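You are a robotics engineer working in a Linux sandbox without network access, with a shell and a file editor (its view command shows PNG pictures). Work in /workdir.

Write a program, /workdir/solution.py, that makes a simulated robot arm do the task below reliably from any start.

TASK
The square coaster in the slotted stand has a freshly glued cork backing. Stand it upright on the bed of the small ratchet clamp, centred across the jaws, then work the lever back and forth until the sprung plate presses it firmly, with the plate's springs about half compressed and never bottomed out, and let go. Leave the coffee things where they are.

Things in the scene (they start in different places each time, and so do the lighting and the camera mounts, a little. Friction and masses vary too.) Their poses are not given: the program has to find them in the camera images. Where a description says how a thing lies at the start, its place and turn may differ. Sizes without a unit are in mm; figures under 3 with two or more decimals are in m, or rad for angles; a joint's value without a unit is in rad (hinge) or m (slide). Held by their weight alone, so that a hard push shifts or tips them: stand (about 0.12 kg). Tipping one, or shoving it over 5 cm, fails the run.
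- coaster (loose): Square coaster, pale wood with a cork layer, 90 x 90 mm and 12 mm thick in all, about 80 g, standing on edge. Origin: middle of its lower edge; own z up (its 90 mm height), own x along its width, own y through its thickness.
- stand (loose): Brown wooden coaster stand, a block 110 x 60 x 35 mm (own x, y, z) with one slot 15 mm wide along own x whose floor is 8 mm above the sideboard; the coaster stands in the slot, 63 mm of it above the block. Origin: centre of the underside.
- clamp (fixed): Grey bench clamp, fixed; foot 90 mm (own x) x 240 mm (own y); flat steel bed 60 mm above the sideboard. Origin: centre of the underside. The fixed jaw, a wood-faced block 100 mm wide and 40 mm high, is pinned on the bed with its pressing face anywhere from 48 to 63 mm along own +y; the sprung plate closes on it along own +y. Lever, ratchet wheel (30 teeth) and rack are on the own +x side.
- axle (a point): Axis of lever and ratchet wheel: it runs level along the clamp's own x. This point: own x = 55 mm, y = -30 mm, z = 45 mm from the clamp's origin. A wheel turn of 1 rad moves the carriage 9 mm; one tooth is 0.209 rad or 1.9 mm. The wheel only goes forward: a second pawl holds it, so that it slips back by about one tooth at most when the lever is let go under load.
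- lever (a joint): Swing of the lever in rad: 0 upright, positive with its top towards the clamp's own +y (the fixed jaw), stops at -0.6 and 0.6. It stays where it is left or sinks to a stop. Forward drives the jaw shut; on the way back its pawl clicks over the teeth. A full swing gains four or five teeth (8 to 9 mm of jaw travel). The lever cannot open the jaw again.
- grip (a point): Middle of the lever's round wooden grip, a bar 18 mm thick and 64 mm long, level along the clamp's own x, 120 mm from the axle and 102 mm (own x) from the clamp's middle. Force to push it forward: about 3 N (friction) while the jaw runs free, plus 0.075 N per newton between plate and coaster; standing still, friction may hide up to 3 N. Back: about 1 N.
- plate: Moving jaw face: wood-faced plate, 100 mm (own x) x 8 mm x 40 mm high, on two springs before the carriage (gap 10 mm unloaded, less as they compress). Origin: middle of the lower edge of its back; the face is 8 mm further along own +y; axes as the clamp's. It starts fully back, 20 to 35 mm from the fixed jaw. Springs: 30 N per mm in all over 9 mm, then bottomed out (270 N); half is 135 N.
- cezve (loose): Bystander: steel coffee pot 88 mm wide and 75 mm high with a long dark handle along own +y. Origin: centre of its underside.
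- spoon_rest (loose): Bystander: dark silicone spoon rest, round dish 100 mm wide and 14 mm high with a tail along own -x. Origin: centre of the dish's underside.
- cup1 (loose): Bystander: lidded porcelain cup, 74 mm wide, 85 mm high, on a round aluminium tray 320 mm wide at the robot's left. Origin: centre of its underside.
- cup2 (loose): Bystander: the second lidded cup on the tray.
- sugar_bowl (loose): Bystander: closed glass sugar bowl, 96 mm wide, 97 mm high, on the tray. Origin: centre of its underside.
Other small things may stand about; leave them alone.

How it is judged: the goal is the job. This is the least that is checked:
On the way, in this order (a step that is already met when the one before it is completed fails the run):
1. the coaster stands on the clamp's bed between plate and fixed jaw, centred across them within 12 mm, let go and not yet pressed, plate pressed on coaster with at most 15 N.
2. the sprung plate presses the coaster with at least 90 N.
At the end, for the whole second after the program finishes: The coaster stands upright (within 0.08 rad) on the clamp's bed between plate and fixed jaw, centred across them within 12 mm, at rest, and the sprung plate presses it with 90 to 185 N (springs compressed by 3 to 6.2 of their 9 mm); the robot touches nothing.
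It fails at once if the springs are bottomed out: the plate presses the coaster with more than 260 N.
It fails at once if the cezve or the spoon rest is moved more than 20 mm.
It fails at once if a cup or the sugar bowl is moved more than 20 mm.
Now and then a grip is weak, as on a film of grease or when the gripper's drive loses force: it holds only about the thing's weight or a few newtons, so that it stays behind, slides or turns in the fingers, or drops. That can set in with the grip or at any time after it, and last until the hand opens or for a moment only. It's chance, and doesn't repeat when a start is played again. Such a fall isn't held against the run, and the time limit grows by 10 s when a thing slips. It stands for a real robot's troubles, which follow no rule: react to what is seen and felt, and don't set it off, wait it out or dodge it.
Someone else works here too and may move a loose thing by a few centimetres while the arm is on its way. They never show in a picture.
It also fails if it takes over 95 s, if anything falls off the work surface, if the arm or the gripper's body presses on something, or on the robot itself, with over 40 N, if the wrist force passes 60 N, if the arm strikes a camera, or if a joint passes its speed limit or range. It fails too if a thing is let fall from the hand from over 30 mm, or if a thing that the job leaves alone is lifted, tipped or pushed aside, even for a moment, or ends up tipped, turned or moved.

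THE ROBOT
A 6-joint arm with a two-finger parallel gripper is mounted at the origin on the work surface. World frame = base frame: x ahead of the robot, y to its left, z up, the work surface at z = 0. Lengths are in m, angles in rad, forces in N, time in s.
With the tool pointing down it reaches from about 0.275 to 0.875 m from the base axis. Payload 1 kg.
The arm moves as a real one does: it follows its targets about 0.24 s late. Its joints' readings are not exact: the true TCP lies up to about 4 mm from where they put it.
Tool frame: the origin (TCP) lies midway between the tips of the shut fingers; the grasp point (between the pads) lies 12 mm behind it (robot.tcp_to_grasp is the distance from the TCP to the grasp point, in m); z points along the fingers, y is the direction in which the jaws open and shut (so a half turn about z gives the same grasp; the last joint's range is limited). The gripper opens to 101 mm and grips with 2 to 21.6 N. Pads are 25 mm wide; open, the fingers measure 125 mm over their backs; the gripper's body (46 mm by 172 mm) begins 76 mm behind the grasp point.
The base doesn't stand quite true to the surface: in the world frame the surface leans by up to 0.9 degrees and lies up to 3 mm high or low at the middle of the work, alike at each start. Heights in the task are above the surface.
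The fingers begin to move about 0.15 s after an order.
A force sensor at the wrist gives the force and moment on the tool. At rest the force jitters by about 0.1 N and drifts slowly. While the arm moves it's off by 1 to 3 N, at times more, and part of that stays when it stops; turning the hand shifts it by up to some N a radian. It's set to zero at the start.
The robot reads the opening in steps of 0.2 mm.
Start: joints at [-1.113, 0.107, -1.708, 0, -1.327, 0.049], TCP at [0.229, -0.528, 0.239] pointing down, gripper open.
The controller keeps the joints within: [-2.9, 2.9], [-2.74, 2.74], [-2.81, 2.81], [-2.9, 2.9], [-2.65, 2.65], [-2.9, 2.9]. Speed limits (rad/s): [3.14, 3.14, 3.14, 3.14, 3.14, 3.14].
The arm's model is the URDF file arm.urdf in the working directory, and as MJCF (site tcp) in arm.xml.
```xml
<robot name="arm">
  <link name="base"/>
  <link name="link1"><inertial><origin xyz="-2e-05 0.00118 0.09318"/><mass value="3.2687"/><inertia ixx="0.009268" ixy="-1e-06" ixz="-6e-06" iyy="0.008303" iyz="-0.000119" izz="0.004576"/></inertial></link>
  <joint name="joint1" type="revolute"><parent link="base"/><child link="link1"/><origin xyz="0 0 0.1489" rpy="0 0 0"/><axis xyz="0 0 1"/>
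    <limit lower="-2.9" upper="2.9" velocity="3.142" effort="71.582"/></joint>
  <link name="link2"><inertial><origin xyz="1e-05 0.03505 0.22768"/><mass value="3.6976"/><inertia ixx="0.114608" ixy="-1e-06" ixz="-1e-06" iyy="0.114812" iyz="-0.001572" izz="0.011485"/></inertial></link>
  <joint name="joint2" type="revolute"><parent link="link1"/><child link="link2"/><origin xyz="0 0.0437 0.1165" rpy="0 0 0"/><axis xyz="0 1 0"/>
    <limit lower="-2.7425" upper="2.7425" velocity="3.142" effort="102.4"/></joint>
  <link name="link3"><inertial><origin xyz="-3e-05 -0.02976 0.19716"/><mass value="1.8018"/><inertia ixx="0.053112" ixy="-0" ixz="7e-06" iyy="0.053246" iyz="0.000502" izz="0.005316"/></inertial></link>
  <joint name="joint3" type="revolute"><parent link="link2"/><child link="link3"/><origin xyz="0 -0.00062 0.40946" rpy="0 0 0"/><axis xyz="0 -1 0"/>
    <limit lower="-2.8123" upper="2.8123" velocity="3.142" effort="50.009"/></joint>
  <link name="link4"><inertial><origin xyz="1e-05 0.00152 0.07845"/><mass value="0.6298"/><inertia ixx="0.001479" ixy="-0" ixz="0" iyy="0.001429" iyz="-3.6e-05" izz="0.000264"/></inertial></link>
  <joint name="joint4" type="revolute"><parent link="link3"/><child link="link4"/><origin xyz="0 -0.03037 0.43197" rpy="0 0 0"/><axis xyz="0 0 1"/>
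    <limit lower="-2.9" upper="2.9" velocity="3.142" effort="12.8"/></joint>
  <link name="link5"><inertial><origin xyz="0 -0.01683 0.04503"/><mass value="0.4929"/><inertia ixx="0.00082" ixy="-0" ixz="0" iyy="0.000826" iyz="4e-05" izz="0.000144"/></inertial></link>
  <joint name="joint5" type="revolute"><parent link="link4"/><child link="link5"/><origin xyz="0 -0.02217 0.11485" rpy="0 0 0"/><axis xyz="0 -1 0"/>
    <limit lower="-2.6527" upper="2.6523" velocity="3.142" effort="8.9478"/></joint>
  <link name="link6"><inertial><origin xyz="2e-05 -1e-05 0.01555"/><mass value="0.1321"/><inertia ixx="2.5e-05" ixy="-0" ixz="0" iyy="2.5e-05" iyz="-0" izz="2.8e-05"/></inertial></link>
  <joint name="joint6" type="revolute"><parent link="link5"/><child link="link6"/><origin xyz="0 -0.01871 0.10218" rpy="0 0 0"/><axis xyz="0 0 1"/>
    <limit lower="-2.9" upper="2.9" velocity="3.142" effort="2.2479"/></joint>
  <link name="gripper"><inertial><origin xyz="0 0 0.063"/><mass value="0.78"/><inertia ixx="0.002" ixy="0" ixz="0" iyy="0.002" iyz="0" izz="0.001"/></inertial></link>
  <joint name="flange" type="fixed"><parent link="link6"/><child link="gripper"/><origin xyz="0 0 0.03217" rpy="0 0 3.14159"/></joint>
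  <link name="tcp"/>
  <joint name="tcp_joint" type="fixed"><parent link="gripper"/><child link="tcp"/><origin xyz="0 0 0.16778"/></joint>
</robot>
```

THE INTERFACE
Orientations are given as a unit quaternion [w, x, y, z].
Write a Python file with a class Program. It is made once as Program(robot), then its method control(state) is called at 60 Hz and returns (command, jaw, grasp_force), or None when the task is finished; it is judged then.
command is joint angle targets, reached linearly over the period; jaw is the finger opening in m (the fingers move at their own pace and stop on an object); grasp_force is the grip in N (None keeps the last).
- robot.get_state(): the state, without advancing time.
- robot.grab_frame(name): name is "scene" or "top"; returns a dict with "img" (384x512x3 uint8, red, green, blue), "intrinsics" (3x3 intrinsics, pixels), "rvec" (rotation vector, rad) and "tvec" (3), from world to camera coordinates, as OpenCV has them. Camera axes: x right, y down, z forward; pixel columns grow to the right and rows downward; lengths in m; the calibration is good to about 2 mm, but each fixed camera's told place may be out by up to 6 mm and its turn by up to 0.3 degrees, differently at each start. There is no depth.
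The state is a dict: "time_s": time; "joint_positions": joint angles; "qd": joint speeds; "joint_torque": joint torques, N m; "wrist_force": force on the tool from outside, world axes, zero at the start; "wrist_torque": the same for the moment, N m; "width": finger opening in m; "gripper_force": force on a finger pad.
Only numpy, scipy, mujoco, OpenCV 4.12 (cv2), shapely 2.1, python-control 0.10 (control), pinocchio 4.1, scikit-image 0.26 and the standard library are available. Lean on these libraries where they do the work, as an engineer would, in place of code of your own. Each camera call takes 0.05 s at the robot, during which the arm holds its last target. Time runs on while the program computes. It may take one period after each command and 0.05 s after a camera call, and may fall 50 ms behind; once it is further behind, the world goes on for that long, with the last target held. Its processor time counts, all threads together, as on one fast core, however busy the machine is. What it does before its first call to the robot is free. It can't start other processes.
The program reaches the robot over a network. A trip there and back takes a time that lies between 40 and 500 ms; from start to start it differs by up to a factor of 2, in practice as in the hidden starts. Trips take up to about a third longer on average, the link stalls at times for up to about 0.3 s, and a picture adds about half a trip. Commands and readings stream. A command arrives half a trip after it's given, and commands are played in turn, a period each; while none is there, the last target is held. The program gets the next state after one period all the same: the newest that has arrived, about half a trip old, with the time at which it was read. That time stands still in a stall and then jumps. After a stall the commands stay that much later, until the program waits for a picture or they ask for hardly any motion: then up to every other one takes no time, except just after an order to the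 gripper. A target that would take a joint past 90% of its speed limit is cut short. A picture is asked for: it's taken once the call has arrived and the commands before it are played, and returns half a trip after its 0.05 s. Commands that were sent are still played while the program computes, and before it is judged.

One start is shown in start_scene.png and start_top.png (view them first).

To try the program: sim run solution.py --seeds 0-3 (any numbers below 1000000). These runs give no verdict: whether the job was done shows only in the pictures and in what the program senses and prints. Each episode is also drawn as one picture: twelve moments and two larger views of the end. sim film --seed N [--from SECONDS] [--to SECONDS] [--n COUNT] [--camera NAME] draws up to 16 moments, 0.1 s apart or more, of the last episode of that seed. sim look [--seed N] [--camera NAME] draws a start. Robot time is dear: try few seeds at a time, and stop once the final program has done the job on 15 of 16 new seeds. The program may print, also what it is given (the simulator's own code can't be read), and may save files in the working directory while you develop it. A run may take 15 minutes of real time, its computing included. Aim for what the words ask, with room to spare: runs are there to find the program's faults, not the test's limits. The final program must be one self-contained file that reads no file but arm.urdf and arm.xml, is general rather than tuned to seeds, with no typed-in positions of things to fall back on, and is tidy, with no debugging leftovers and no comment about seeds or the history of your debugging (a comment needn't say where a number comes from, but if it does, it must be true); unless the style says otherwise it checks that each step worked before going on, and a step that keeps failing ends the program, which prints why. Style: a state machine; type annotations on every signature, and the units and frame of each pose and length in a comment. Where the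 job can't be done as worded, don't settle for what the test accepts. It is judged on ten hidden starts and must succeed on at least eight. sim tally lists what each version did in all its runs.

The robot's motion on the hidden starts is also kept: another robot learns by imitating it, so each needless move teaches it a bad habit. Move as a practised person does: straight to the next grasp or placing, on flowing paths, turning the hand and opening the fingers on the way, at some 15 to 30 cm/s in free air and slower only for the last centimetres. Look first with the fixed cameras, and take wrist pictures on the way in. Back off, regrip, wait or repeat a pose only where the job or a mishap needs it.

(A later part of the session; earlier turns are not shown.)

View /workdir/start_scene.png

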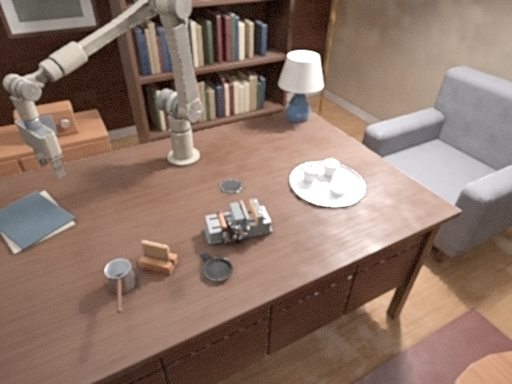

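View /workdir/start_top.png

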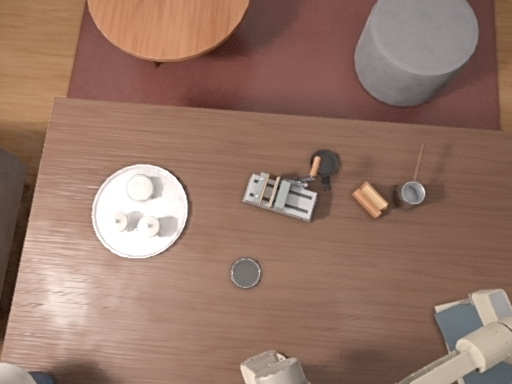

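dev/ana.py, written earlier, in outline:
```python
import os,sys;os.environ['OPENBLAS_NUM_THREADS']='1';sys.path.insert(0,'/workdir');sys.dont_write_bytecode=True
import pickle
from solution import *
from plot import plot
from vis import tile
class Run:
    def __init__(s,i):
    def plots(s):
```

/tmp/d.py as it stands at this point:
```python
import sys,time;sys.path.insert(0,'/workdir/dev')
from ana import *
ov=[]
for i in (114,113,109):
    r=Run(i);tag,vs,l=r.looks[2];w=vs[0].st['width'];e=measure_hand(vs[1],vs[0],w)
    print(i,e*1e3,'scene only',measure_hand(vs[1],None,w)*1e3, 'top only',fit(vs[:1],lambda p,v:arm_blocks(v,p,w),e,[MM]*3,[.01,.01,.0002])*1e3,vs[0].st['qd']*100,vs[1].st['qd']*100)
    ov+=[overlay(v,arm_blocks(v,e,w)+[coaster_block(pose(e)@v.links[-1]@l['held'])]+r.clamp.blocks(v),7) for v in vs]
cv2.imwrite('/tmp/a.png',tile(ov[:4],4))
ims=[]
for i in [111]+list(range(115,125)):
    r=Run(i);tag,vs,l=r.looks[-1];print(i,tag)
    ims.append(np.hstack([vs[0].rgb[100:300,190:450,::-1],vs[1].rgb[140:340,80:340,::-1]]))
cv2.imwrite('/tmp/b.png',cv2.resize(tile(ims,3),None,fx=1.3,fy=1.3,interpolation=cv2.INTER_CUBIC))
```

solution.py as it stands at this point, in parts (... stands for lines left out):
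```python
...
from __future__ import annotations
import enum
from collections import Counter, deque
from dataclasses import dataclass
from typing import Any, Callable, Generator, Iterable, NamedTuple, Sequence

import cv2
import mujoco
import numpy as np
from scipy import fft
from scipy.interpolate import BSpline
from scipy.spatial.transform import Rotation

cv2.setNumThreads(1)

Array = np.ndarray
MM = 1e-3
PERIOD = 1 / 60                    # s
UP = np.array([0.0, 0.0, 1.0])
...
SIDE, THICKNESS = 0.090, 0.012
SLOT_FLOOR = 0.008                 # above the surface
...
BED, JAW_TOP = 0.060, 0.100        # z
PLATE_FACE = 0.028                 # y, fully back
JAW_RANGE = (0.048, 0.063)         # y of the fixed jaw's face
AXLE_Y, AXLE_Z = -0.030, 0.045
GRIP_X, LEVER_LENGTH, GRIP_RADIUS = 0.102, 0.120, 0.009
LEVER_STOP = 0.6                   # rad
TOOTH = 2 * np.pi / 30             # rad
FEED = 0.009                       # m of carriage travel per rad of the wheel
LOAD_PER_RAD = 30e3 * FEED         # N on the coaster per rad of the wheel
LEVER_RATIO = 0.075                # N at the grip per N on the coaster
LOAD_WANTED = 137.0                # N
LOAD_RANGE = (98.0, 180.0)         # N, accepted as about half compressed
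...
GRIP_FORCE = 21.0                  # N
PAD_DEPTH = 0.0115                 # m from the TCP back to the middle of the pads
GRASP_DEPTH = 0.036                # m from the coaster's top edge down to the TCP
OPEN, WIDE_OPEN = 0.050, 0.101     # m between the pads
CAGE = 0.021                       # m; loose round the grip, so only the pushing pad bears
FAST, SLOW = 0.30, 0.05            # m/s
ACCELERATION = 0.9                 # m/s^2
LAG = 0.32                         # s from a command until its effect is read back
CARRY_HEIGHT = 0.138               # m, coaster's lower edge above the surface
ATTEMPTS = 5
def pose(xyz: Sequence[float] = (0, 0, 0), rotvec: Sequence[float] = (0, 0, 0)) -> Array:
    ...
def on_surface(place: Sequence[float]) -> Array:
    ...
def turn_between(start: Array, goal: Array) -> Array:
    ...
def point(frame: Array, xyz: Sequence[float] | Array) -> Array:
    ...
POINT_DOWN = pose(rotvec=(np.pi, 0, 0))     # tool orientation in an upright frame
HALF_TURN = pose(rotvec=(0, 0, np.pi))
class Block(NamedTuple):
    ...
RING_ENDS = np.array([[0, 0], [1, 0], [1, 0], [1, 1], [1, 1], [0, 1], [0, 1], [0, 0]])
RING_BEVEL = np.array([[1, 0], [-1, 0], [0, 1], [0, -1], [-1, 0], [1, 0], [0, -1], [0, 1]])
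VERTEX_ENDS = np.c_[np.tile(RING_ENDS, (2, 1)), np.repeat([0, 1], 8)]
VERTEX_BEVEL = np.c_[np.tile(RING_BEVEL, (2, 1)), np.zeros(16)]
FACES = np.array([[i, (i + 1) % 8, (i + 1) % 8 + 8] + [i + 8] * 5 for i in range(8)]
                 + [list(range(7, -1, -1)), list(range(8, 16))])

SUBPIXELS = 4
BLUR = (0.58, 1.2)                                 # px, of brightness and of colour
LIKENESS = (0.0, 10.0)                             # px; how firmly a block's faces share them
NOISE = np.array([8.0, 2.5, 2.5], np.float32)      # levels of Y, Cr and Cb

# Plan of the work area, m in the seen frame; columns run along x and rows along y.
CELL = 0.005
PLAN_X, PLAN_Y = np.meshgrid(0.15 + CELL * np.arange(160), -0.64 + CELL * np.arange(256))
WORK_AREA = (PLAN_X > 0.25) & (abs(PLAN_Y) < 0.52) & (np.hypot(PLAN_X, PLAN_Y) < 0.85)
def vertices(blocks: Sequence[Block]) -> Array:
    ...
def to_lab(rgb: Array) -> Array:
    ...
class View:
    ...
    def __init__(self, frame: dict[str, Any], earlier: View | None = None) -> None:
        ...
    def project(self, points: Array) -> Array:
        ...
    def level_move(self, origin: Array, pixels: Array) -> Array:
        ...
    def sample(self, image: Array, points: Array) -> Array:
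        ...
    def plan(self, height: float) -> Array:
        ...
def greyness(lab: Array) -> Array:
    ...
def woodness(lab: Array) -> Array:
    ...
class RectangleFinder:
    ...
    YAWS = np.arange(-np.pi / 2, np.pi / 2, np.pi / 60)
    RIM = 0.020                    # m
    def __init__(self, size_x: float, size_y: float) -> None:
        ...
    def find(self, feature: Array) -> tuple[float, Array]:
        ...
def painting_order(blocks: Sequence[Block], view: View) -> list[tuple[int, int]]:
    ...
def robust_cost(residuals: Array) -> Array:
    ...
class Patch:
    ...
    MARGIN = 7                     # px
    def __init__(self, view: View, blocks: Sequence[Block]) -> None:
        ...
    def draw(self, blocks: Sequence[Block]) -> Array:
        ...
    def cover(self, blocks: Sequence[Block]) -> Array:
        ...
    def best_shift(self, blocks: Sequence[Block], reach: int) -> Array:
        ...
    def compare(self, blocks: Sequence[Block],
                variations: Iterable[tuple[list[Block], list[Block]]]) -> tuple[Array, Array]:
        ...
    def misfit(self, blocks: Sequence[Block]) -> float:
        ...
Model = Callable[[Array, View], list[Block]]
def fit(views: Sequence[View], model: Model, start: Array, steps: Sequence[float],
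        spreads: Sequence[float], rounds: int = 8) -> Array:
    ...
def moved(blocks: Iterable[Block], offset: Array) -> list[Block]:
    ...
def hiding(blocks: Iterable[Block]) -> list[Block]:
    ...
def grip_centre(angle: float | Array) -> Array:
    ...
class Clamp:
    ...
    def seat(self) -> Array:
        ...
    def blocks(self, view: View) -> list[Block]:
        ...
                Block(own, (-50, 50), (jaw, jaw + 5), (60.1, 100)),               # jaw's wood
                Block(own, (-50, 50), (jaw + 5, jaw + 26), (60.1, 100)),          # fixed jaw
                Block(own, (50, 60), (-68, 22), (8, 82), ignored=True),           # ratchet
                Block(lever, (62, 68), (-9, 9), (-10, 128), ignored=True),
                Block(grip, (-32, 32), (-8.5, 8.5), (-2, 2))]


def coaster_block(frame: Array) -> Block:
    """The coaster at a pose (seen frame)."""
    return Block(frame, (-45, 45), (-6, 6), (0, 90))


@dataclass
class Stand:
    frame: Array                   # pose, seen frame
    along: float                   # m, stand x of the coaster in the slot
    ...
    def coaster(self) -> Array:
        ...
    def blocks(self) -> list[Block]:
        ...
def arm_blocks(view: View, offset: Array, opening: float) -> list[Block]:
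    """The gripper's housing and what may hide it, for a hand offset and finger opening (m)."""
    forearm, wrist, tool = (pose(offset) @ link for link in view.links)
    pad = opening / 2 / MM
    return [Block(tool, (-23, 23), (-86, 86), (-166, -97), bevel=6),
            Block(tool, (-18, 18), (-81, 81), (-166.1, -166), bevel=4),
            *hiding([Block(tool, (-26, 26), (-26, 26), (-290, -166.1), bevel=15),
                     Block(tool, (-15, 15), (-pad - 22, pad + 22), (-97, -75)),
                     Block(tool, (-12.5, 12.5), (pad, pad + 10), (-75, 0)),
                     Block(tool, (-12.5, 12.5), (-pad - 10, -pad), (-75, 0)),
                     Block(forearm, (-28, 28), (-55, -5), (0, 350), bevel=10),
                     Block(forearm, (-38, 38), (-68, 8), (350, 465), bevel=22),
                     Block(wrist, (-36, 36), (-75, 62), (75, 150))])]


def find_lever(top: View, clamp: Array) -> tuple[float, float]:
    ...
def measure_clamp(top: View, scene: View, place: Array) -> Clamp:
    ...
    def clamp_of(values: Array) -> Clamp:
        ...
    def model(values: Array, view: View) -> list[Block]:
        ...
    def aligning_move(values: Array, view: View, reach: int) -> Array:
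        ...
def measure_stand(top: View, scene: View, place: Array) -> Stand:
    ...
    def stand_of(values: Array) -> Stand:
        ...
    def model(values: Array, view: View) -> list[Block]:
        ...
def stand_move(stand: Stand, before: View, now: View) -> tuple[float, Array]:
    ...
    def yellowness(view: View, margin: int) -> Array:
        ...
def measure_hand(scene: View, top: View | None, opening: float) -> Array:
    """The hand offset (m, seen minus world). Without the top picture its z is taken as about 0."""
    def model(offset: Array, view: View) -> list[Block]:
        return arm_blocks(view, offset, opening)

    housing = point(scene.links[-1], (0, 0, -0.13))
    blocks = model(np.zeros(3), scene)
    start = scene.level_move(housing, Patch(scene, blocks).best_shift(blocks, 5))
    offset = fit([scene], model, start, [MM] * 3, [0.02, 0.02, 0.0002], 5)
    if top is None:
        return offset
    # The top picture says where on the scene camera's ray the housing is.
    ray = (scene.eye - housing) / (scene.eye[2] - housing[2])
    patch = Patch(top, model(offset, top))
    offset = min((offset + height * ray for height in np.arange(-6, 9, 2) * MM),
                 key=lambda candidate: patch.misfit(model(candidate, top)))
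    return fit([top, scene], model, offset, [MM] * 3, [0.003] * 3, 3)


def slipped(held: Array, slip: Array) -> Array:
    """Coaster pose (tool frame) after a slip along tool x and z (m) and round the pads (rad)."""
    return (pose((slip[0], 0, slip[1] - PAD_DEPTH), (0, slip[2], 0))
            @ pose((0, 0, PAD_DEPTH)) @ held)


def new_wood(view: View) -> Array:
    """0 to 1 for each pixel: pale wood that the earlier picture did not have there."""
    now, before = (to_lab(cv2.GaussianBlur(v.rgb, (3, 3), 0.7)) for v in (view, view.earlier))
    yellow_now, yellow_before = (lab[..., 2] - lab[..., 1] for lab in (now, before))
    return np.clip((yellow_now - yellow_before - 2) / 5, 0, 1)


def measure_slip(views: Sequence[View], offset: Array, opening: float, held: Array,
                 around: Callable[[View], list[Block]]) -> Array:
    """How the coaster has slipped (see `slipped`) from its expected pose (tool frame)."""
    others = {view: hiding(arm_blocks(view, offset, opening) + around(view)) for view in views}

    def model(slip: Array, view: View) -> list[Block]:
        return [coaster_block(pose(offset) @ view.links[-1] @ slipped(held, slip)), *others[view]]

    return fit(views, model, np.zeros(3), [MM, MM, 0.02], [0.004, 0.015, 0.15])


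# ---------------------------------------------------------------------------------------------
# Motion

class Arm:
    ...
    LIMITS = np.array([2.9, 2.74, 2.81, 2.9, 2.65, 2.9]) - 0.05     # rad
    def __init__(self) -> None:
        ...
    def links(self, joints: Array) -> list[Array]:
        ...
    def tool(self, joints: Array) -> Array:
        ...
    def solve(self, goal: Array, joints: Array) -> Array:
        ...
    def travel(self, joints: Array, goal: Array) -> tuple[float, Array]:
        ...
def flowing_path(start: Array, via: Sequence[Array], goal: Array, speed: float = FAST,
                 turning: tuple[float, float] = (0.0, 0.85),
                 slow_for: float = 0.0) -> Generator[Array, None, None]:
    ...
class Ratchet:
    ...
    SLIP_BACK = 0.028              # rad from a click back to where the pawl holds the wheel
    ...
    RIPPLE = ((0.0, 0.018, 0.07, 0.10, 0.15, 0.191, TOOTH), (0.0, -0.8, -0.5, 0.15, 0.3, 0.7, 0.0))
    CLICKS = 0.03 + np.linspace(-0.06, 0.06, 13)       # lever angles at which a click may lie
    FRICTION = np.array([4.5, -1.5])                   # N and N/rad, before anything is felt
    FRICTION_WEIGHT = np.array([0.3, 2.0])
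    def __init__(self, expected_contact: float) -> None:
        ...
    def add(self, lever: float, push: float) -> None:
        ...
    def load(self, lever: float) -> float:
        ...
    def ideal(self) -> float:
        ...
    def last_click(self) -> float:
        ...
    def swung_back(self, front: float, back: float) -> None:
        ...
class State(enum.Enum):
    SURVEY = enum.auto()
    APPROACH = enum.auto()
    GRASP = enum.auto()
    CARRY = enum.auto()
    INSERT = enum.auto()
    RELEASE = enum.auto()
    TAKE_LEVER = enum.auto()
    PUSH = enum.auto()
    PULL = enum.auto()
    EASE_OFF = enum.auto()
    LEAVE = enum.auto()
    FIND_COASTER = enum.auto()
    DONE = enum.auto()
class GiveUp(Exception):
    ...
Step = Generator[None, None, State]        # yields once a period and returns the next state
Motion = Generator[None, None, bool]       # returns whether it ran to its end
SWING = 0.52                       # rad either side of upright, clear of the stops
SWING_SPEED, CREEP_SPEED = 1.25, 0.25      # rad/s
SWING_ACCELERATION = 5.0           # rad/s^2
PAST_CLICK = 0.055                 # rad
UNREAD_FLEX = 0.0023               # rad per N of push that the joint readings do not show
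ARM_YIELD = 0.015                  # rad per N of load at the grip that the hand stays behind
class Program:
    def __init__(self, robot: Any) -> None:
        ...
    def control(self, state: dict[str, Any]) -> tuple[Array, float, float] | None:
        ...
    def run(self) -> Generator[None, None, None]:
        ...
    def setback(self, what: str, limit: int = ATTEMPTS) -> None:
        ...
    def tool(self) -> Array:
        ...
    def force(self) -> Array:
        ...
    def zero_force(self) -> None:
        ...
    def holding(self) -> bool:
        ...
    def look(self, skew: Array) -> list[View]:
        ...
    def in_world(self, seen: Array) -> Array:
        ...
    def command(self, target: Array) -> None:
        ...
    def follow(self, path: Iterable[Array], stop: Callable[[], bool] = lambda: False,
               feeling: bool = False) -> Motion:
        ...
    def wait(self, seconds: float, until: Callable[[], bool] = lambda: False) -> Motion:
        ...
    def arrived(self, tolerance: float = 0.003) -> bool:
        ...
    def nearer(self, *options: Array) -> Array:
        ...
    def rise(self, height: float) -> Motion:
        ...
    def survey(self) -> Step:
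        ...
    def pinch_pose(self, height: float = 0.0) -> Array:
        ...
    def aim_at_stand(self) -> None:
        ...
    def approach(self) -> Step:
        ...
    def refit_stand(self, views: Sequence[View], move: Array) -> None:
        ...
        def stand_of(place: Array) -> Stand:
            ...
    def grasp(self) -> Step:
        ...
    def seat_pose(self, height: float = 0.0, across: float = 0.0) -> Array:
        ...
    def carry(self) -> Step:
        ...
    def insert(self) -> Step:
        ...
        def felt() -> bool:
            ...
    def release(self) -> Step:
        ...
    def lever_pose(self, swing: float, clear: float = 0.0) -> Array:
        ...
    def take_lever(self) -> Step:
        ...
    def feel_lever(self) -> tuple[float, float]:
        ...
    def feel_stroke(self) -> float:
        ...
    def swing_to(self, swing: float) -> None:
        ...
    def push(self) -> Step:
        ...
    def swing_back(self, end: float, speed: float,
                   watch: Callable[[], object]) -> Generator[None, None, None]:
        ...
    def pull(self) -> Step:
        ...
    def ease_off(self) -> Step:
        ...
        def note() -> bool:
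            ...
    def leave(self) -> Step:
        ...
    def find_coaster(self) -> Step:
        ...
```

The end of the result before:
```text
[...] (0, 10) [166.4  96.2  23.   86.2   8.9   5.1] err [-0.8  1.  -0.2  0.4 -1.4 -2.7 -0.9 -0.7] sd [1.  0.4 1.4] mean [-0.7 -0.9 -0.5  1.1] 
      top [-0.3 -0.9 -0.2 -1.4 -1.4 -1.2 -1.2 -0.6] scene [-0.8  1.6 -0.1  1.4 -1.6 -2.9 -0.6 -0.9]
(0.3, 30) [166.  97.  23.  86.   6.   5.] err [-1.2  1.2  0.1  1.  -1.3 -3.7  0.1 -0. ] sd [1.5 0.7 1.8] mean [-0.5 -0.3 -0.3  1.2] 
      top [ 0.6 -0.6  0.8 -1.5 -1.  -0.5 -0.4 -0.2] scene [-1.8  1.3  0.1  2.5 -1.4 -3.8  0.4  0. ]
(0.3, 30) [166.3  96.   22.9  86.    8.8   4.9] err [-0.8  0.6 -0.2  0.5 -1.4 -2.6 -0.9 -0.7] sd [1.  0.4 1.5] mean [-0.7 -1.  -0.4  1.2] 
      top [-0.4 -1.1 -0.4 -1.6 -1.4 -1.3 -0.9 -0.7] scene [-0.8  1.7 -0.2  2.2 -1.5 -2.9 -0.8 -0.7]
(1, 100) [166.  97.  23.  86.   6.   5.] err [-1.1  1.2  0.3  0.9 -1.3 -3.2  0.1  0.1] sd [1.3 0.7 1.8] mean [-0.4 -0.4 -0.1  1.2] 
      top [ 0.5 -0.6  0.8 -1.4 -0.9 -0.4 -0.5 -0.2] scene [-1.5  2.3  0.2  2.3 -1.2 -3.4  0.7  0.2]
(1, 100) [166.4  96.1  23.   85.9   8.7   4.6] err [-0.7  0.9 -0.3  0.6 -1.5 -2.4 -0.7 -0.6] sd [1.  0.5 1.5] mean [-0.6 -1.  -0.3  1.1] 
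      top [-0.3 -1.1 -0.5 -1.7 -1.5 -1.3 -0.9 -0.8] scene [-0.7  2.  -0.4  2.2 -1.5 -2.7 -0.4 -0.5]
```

```bash
cd /workdir; python - <<'E'
exec(open('/workdir/dev/ed.py').read())
rep("LIKENESS = (0.0, 10.0) ","LIKENESS = (0.3, 30.0) ")
rep("(-86, 86), (-166, -97), bevel=6)","(-86.5, 86.5), (-166, -96), bevel=9)")
rep("(-pad - 22, pad + 22), (-97, -75)","(-pad - 22, pad + 22), (-96, -75)")
rep('''    return fit([top, scene], model, offset, [MM] * 3, [0.003] * 3, 3)
''','''    offset = fit([top, scene], model, offset, [MM] * 3, [0.003] * 3, 2)
    return fit([top], model, offset, [MM] * 3, [0.0015, 0.0015, 0.0001], 3)
''')
rep('''def coaster_block(frame: Array) -> Block:
    """The coaster at a pose (seen frame)."""
    return Block(frame, (-45, 45), (-6, 6), (0, 90))
''','''def coaster_block(frame: Array, above: float = 0.0) -> Block:
    """The coaster at a pose (seen frame), or its part above a height (m, coaster frame)."""
    return Block(frame, (-45, 45), (-6, 6), (above / MM, 90))
''')
between("def new_wood(","def measure_slip(","")
rep('''    return fit(views, model, np.zeros(3), [MM, MM, 0.02], [0.004, 0.015, 0.15])
''','''    patches = [Patch(view, model(np.zeros(3), view)) for view in views]
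    start = min((np.array([0, 0, turn]) for turn in np.linspace(-0.3, 0.3, 7)),
                key=lambda slip: sum(patch.misfit(model(slip, patch.view)) for patch in patches))
    return fit(views, model, start, [MM, MM, 0.02], [0.004, 0.004, 0.1])


def outline(view: View, blocks: Iterable[Block]) -> Array:
    """Mask of the pixels that the blocks take."""
    mask = np.zeros(view.rgb.shape[:2], np.uint8)
    for pixels in view.project(vertices(list(blocks))):
        cv2.fillConvexPoly(mask, cv2.convexHull(np.round(pixels * 16).astype(np.int32)), 1, shift=4)
    return mask > 0


def coaster_evidence(view: View, arm: Sequence[Block], stand: Stand, clamp: Clamp) -> Array:
    """For each pixel, from -1 (not the coaster) to 1 (the coaster); 0 where it cannot be told."""
    def yellowness(picture: View) -> Array:
        lab = to_lab(cv2.GaussianBlur(picture.rgb, (3, 3), 0.6))
        return lab[..., 2] - lab[..., 1]

    now, before = yellowness(view), yellowness(view.earlier)
    board = np.median(view.sample(now, np.dstack([PLAN_X, PLAN_Y, 0 * PLAN_X])[WORK_AREA]))
    evidence = np.clip((now - board - 6) / 3, -1, 1)
    was_wood = cv2.dilate(before, np.ones((3, 3))) > board + 5
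    was_coaster = cv2.dilate(outline(view, [coaster_block(stand.first_coaster)]).astype(np.uint8),
                             np.ones((5, 5))) > 0
    doubtful = (was_wood & ~was_coaster) | outline(view, [*stand.blocks()[:-1], clamp.blocks(view)[-1]])
    evidence[doubtful] = np.minimum(evidence[doubtful], 0)
    evidence[cv2.dilate(outline(view, arm).astype(np.uint8), np.ones((7, 7))) > 0] = 0
    return evidence


def support(view: View, evidence: Array, block: Block) -> tuple[float, float]:
    """Sums of the evidence for and against that lies within a block's outline."""
    pixels = view.project(vertices([block])[0])
    corner = np.maximum(pixels.min(0).astype(int), 0)
    window = evidence[corner[1]:corner[1] + 64, corner[0]:corner[0] + 64]
    if not window.size:
        return 0.0, 0.0
    mask = np.zeros(window.shape, np.uint8)
    hull = cv2.convexHull(np.round((pixels - corner) * 16).astype(np.int32))
    values = window[cv2.fillConvexPoly(mask, hull, 1, shift=4) > 0]
    return float(values[values > 0].sum()), float(-values[values < 0].sum())


def find_in_clamp(views: Sequence[View], evidence: Sequence[Array], clamp: Clamp) -> Array | None:
    """The coaster's x and y (m) and lean (rad) from the seat, if it is between the jaws."""
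    def coaster_at(values: Array) -> Array:
        return clamp.seat @ pose((values[0], values[1], 0), (values[2], 0, 0))

    def sums(values: Array) -> Array:
        block = coaster_block(coaster_at(values), JAW_TOP - BED + 0.004)
        return np.sum([support(*pair, block) for pair in zip(views, evidence)], 0)

    play = (clamp.jaw - PLATE_FACE - THICKNESS) / 2
    stances = [(y, 0.0) for y in (-play, 0, play)] + [
        (side * play * share, side * play * (1 + share) / (JAW_TOP - BED))
        for side in (-1, 1) for share in (0, 1)]
    start = max((np.array([x, *stance]) for x in np.arange(-0.04, 0.041, 0.005) for stance in stances),
                key=lambda values: sums(values) @ (1, -1))
    in_favour, against = sums(start)
    if in_favour < max(60, 2.5 * against):
        return None
    jaws = {view: hiding(clamp.blocks(view)[7:]) for view in views}
    return fit(views, lambda values, view: [coaster_block(coaster_at(values)), *jaws[view]],
               start, [MM, MM, 0.02], [0.005, 0.003, 0.1])


def find_fallen(views: Sequence[View], evidence: Sequence[Array],
                around: Callable[[View], list[Block]]) -> Array | None:
    """Pose (seen frame) of the coaster wherever and however it lies, if it is to be seen."""
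    def coaster_at(values: Array) -> Array:
        """From its middle (m), heading, slope and spin in its own plane (rad)."""
        frame = pose(values[:3])
        frame[:3, :3] = Rotation.from_euler("ZXY", (values[3], values[4] - np.pi / 2,
                                                    values[5])).as_matrix()
        return frame @ pose((0, 0, -SIDE / 2))

    def cost(values: Array) -> float:
        block = coaster_block(coaster_at(values))
        sunk = max(0.0, -vertices([block])[0, :, 2].min()) / MM
        return 10 * sunk + sum(np.dot(support(*pair, block), (-1, 1)) for pair in zip(views, evidence))

    # The middle is where both cameras see a patch of coaster.
    cells = [np.dstack([PLAN_X, PLAN_Y, 0 * PLAN_X + z])[WORK_AREA]
             for z in (0.006, 0.025, 0.045, 0.075, 0.106)]
    cells = np.concatenate(cells)
    patches = [view.sample(cv2.GaussianBlur(np.maximum(values, 0), (0, 0), 6), cells)
               for view, values in zip(views, evidence)]
    middle = cells[(patches[0] * (patches[1] + 0.1)).argmax()]
    starts = [np.r_[middle, heading, slope, 0] for slope in (0.0, 0.45, 0.9, np.pi / 2)
              for heading in np.arange(0, 2 * np.pi if slope else np.pi / 2, np.pi / 8)]
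    steps = np.array([0.008, 0.008, 0.008, 0.15, 0.15, 0.15])
    results = [optimize.minimize(
        cost, start, method="Nelder-Mead",
        options={"initial_simplex": np.r_[[start], start + np.diag(steps)], "maxfev": 200})
        for slope in (0.0, 0.45, 0.9, np.pi / 2)
        for start in [min((start for start in starts if start[4] == slope), key=cost)]]
    best = min(results, key=lambda result: result.fun)
    if best.fun > -150:
        return None
    rough = coaster_at(best.x) @ pose((0, 0, SIDE / 2))
    others = {view: hiding(around(view)) for view in views}

    def refined(values: Array) -> Array:
        return rough @ pose(values[:3], values[3:]) @ pose((0, 0, -SIDE / 2))

    return refined(fit(views, lambda values, view: [coaster_block(refined(values)), *others[view]],
                       np.zeros(6), [MM] * 3 + [0.025] * 3, [0.006] * 3 + [0.15] * 3, 12))
''')
rep("from scipy import fft\n","from scipy import fft, optimize\n")
rep("was_coaster = cv2.dilate(outline(view, [coaster_block(stand.first_coaster)])","was_coaster = cv2.dilate(outline(view, [coaster_block(stand.coaster)])")
save()
E
cat > dev/t7.py <<'E'
from ana import *
import time
ims=[]
for i in [111]+list(range(115,125)):
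    r=Run(i);tag,vs,l=r.looks[-1];t=time.time();vs[1].skew=(r.stand.skew+r.clamp.skew)/2
    ev=[coaster_evidence(v,arm_blocks(v,np.zeros(3),.05),r.stand,r.clamp) for v in vs]
    slot=support(vs[1],ev[1],coaster_block(r.stand.coaster,.03));lk=stand_move(r.stand,r.looks[0][1][1],vs[1])
    c=find_in_clamp(vs,ev,r.clamp);t1=time.time()-t
    T=find_fallen(vs,ev,lambda v:arm_blocks(v,np.zeros(3),.05)+r.stand.blocks()[:-1]+r.clamp.blocks(v))
    print(i,np.array(slot),round(lk[0],2),c,round(t1,2),round(time.time()-t,2),T is not None and (point(T,(0,0,.045))*1e3,np.degrees(np.arccos(abs(T[2,1]))).round(1),(vertices([coaster_block(T)])[0,:,2].min()*1e3).round(1)))
    if T is None: T=r.stand.coaster
    for v,e in zip(vs,ev):
        u,w=v.project(point(T,(0,0,.045))).astype(int);s=np.s_[w-28:w+28,u-28:u+28];im=np.hstack([v.rgb[s][...,::-1],cv2.cvtColor((e[s]*127+128).astype(np.uint8),8)]);im=cv2.resize(im,None,fx=4,fy=4,interpolation=cv2.INTER_CUBIC)
        uv=(v.project(vertices([coaster_block(T)])[0])-[u-28,w-28]+.5)*4
        for b,f in painting_order([coaster_block(T)],v): cv2.polylines(im,[uv[FACES[f]].astype(np.int32)],True,(255,0,0))
        ims.append(im)
cv2.imwrite('/tmp/a.png',tile(ims,4))
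E
python dev/t7.py
```

View /tmp/a.png

```text
111 [44.2 39.4] 0.99 None 0.4 0.99 False
115 [43.2 61.6] 0.69 None 0.11 0.86 (array([ 487.3, -332.4,   30.8]), np.float64(27.7), np.float64(-0.1))
116 [  0.  100.5] 0.88 None 0.11 1.0 (array([599. , 130.4,  15.5]), np.float64(7.6), np.float64(1.8))
117 [  1.7 124.5] 0.6 None 0.13 1.13 (array([ 533.7, -228.8,   30.6]), np.float64(22.5), np.float64(5.2))
118 [  0.  112.1] 0.9 [ 0.  -0.  -0.7] 0.23 1.26 (array([528.7, 268.7, 102.6]), np.float64(4.0), np.float64(92.2))
119 [  0.1 165.7] 0.84 None 0.11 0.6 False
120 [  0.  218.7] 0.82 None 0.11 0.74 (array([347.2,  56.6,  13.1]), np.float64(3.1), np.float64(3.8))
121 [  0. 195.] 0.61 None 0.12 0.88 (array([389.2, -57.4,   4.4]), np.float64(2.5), np.float64(-4.0))
122 [  0.  136.2] 0.82 None 0.07 0.66 (array([ 526.5, -216.2,   11.4]), np.float64(9.9), np.float64(-4.6))
123 [  0. 109.] 0.94 None 0.08 0.92 (array([719.2, -31.5,   6.5]), np.float64(1.4), np.float64(-1.1))
124 [ 0.6 65.5] 0.87 None 0.13 0.96 (array([ 543.8, -128.3,   11.4]), np.float64(6.0), np.float64(-0.9))
```

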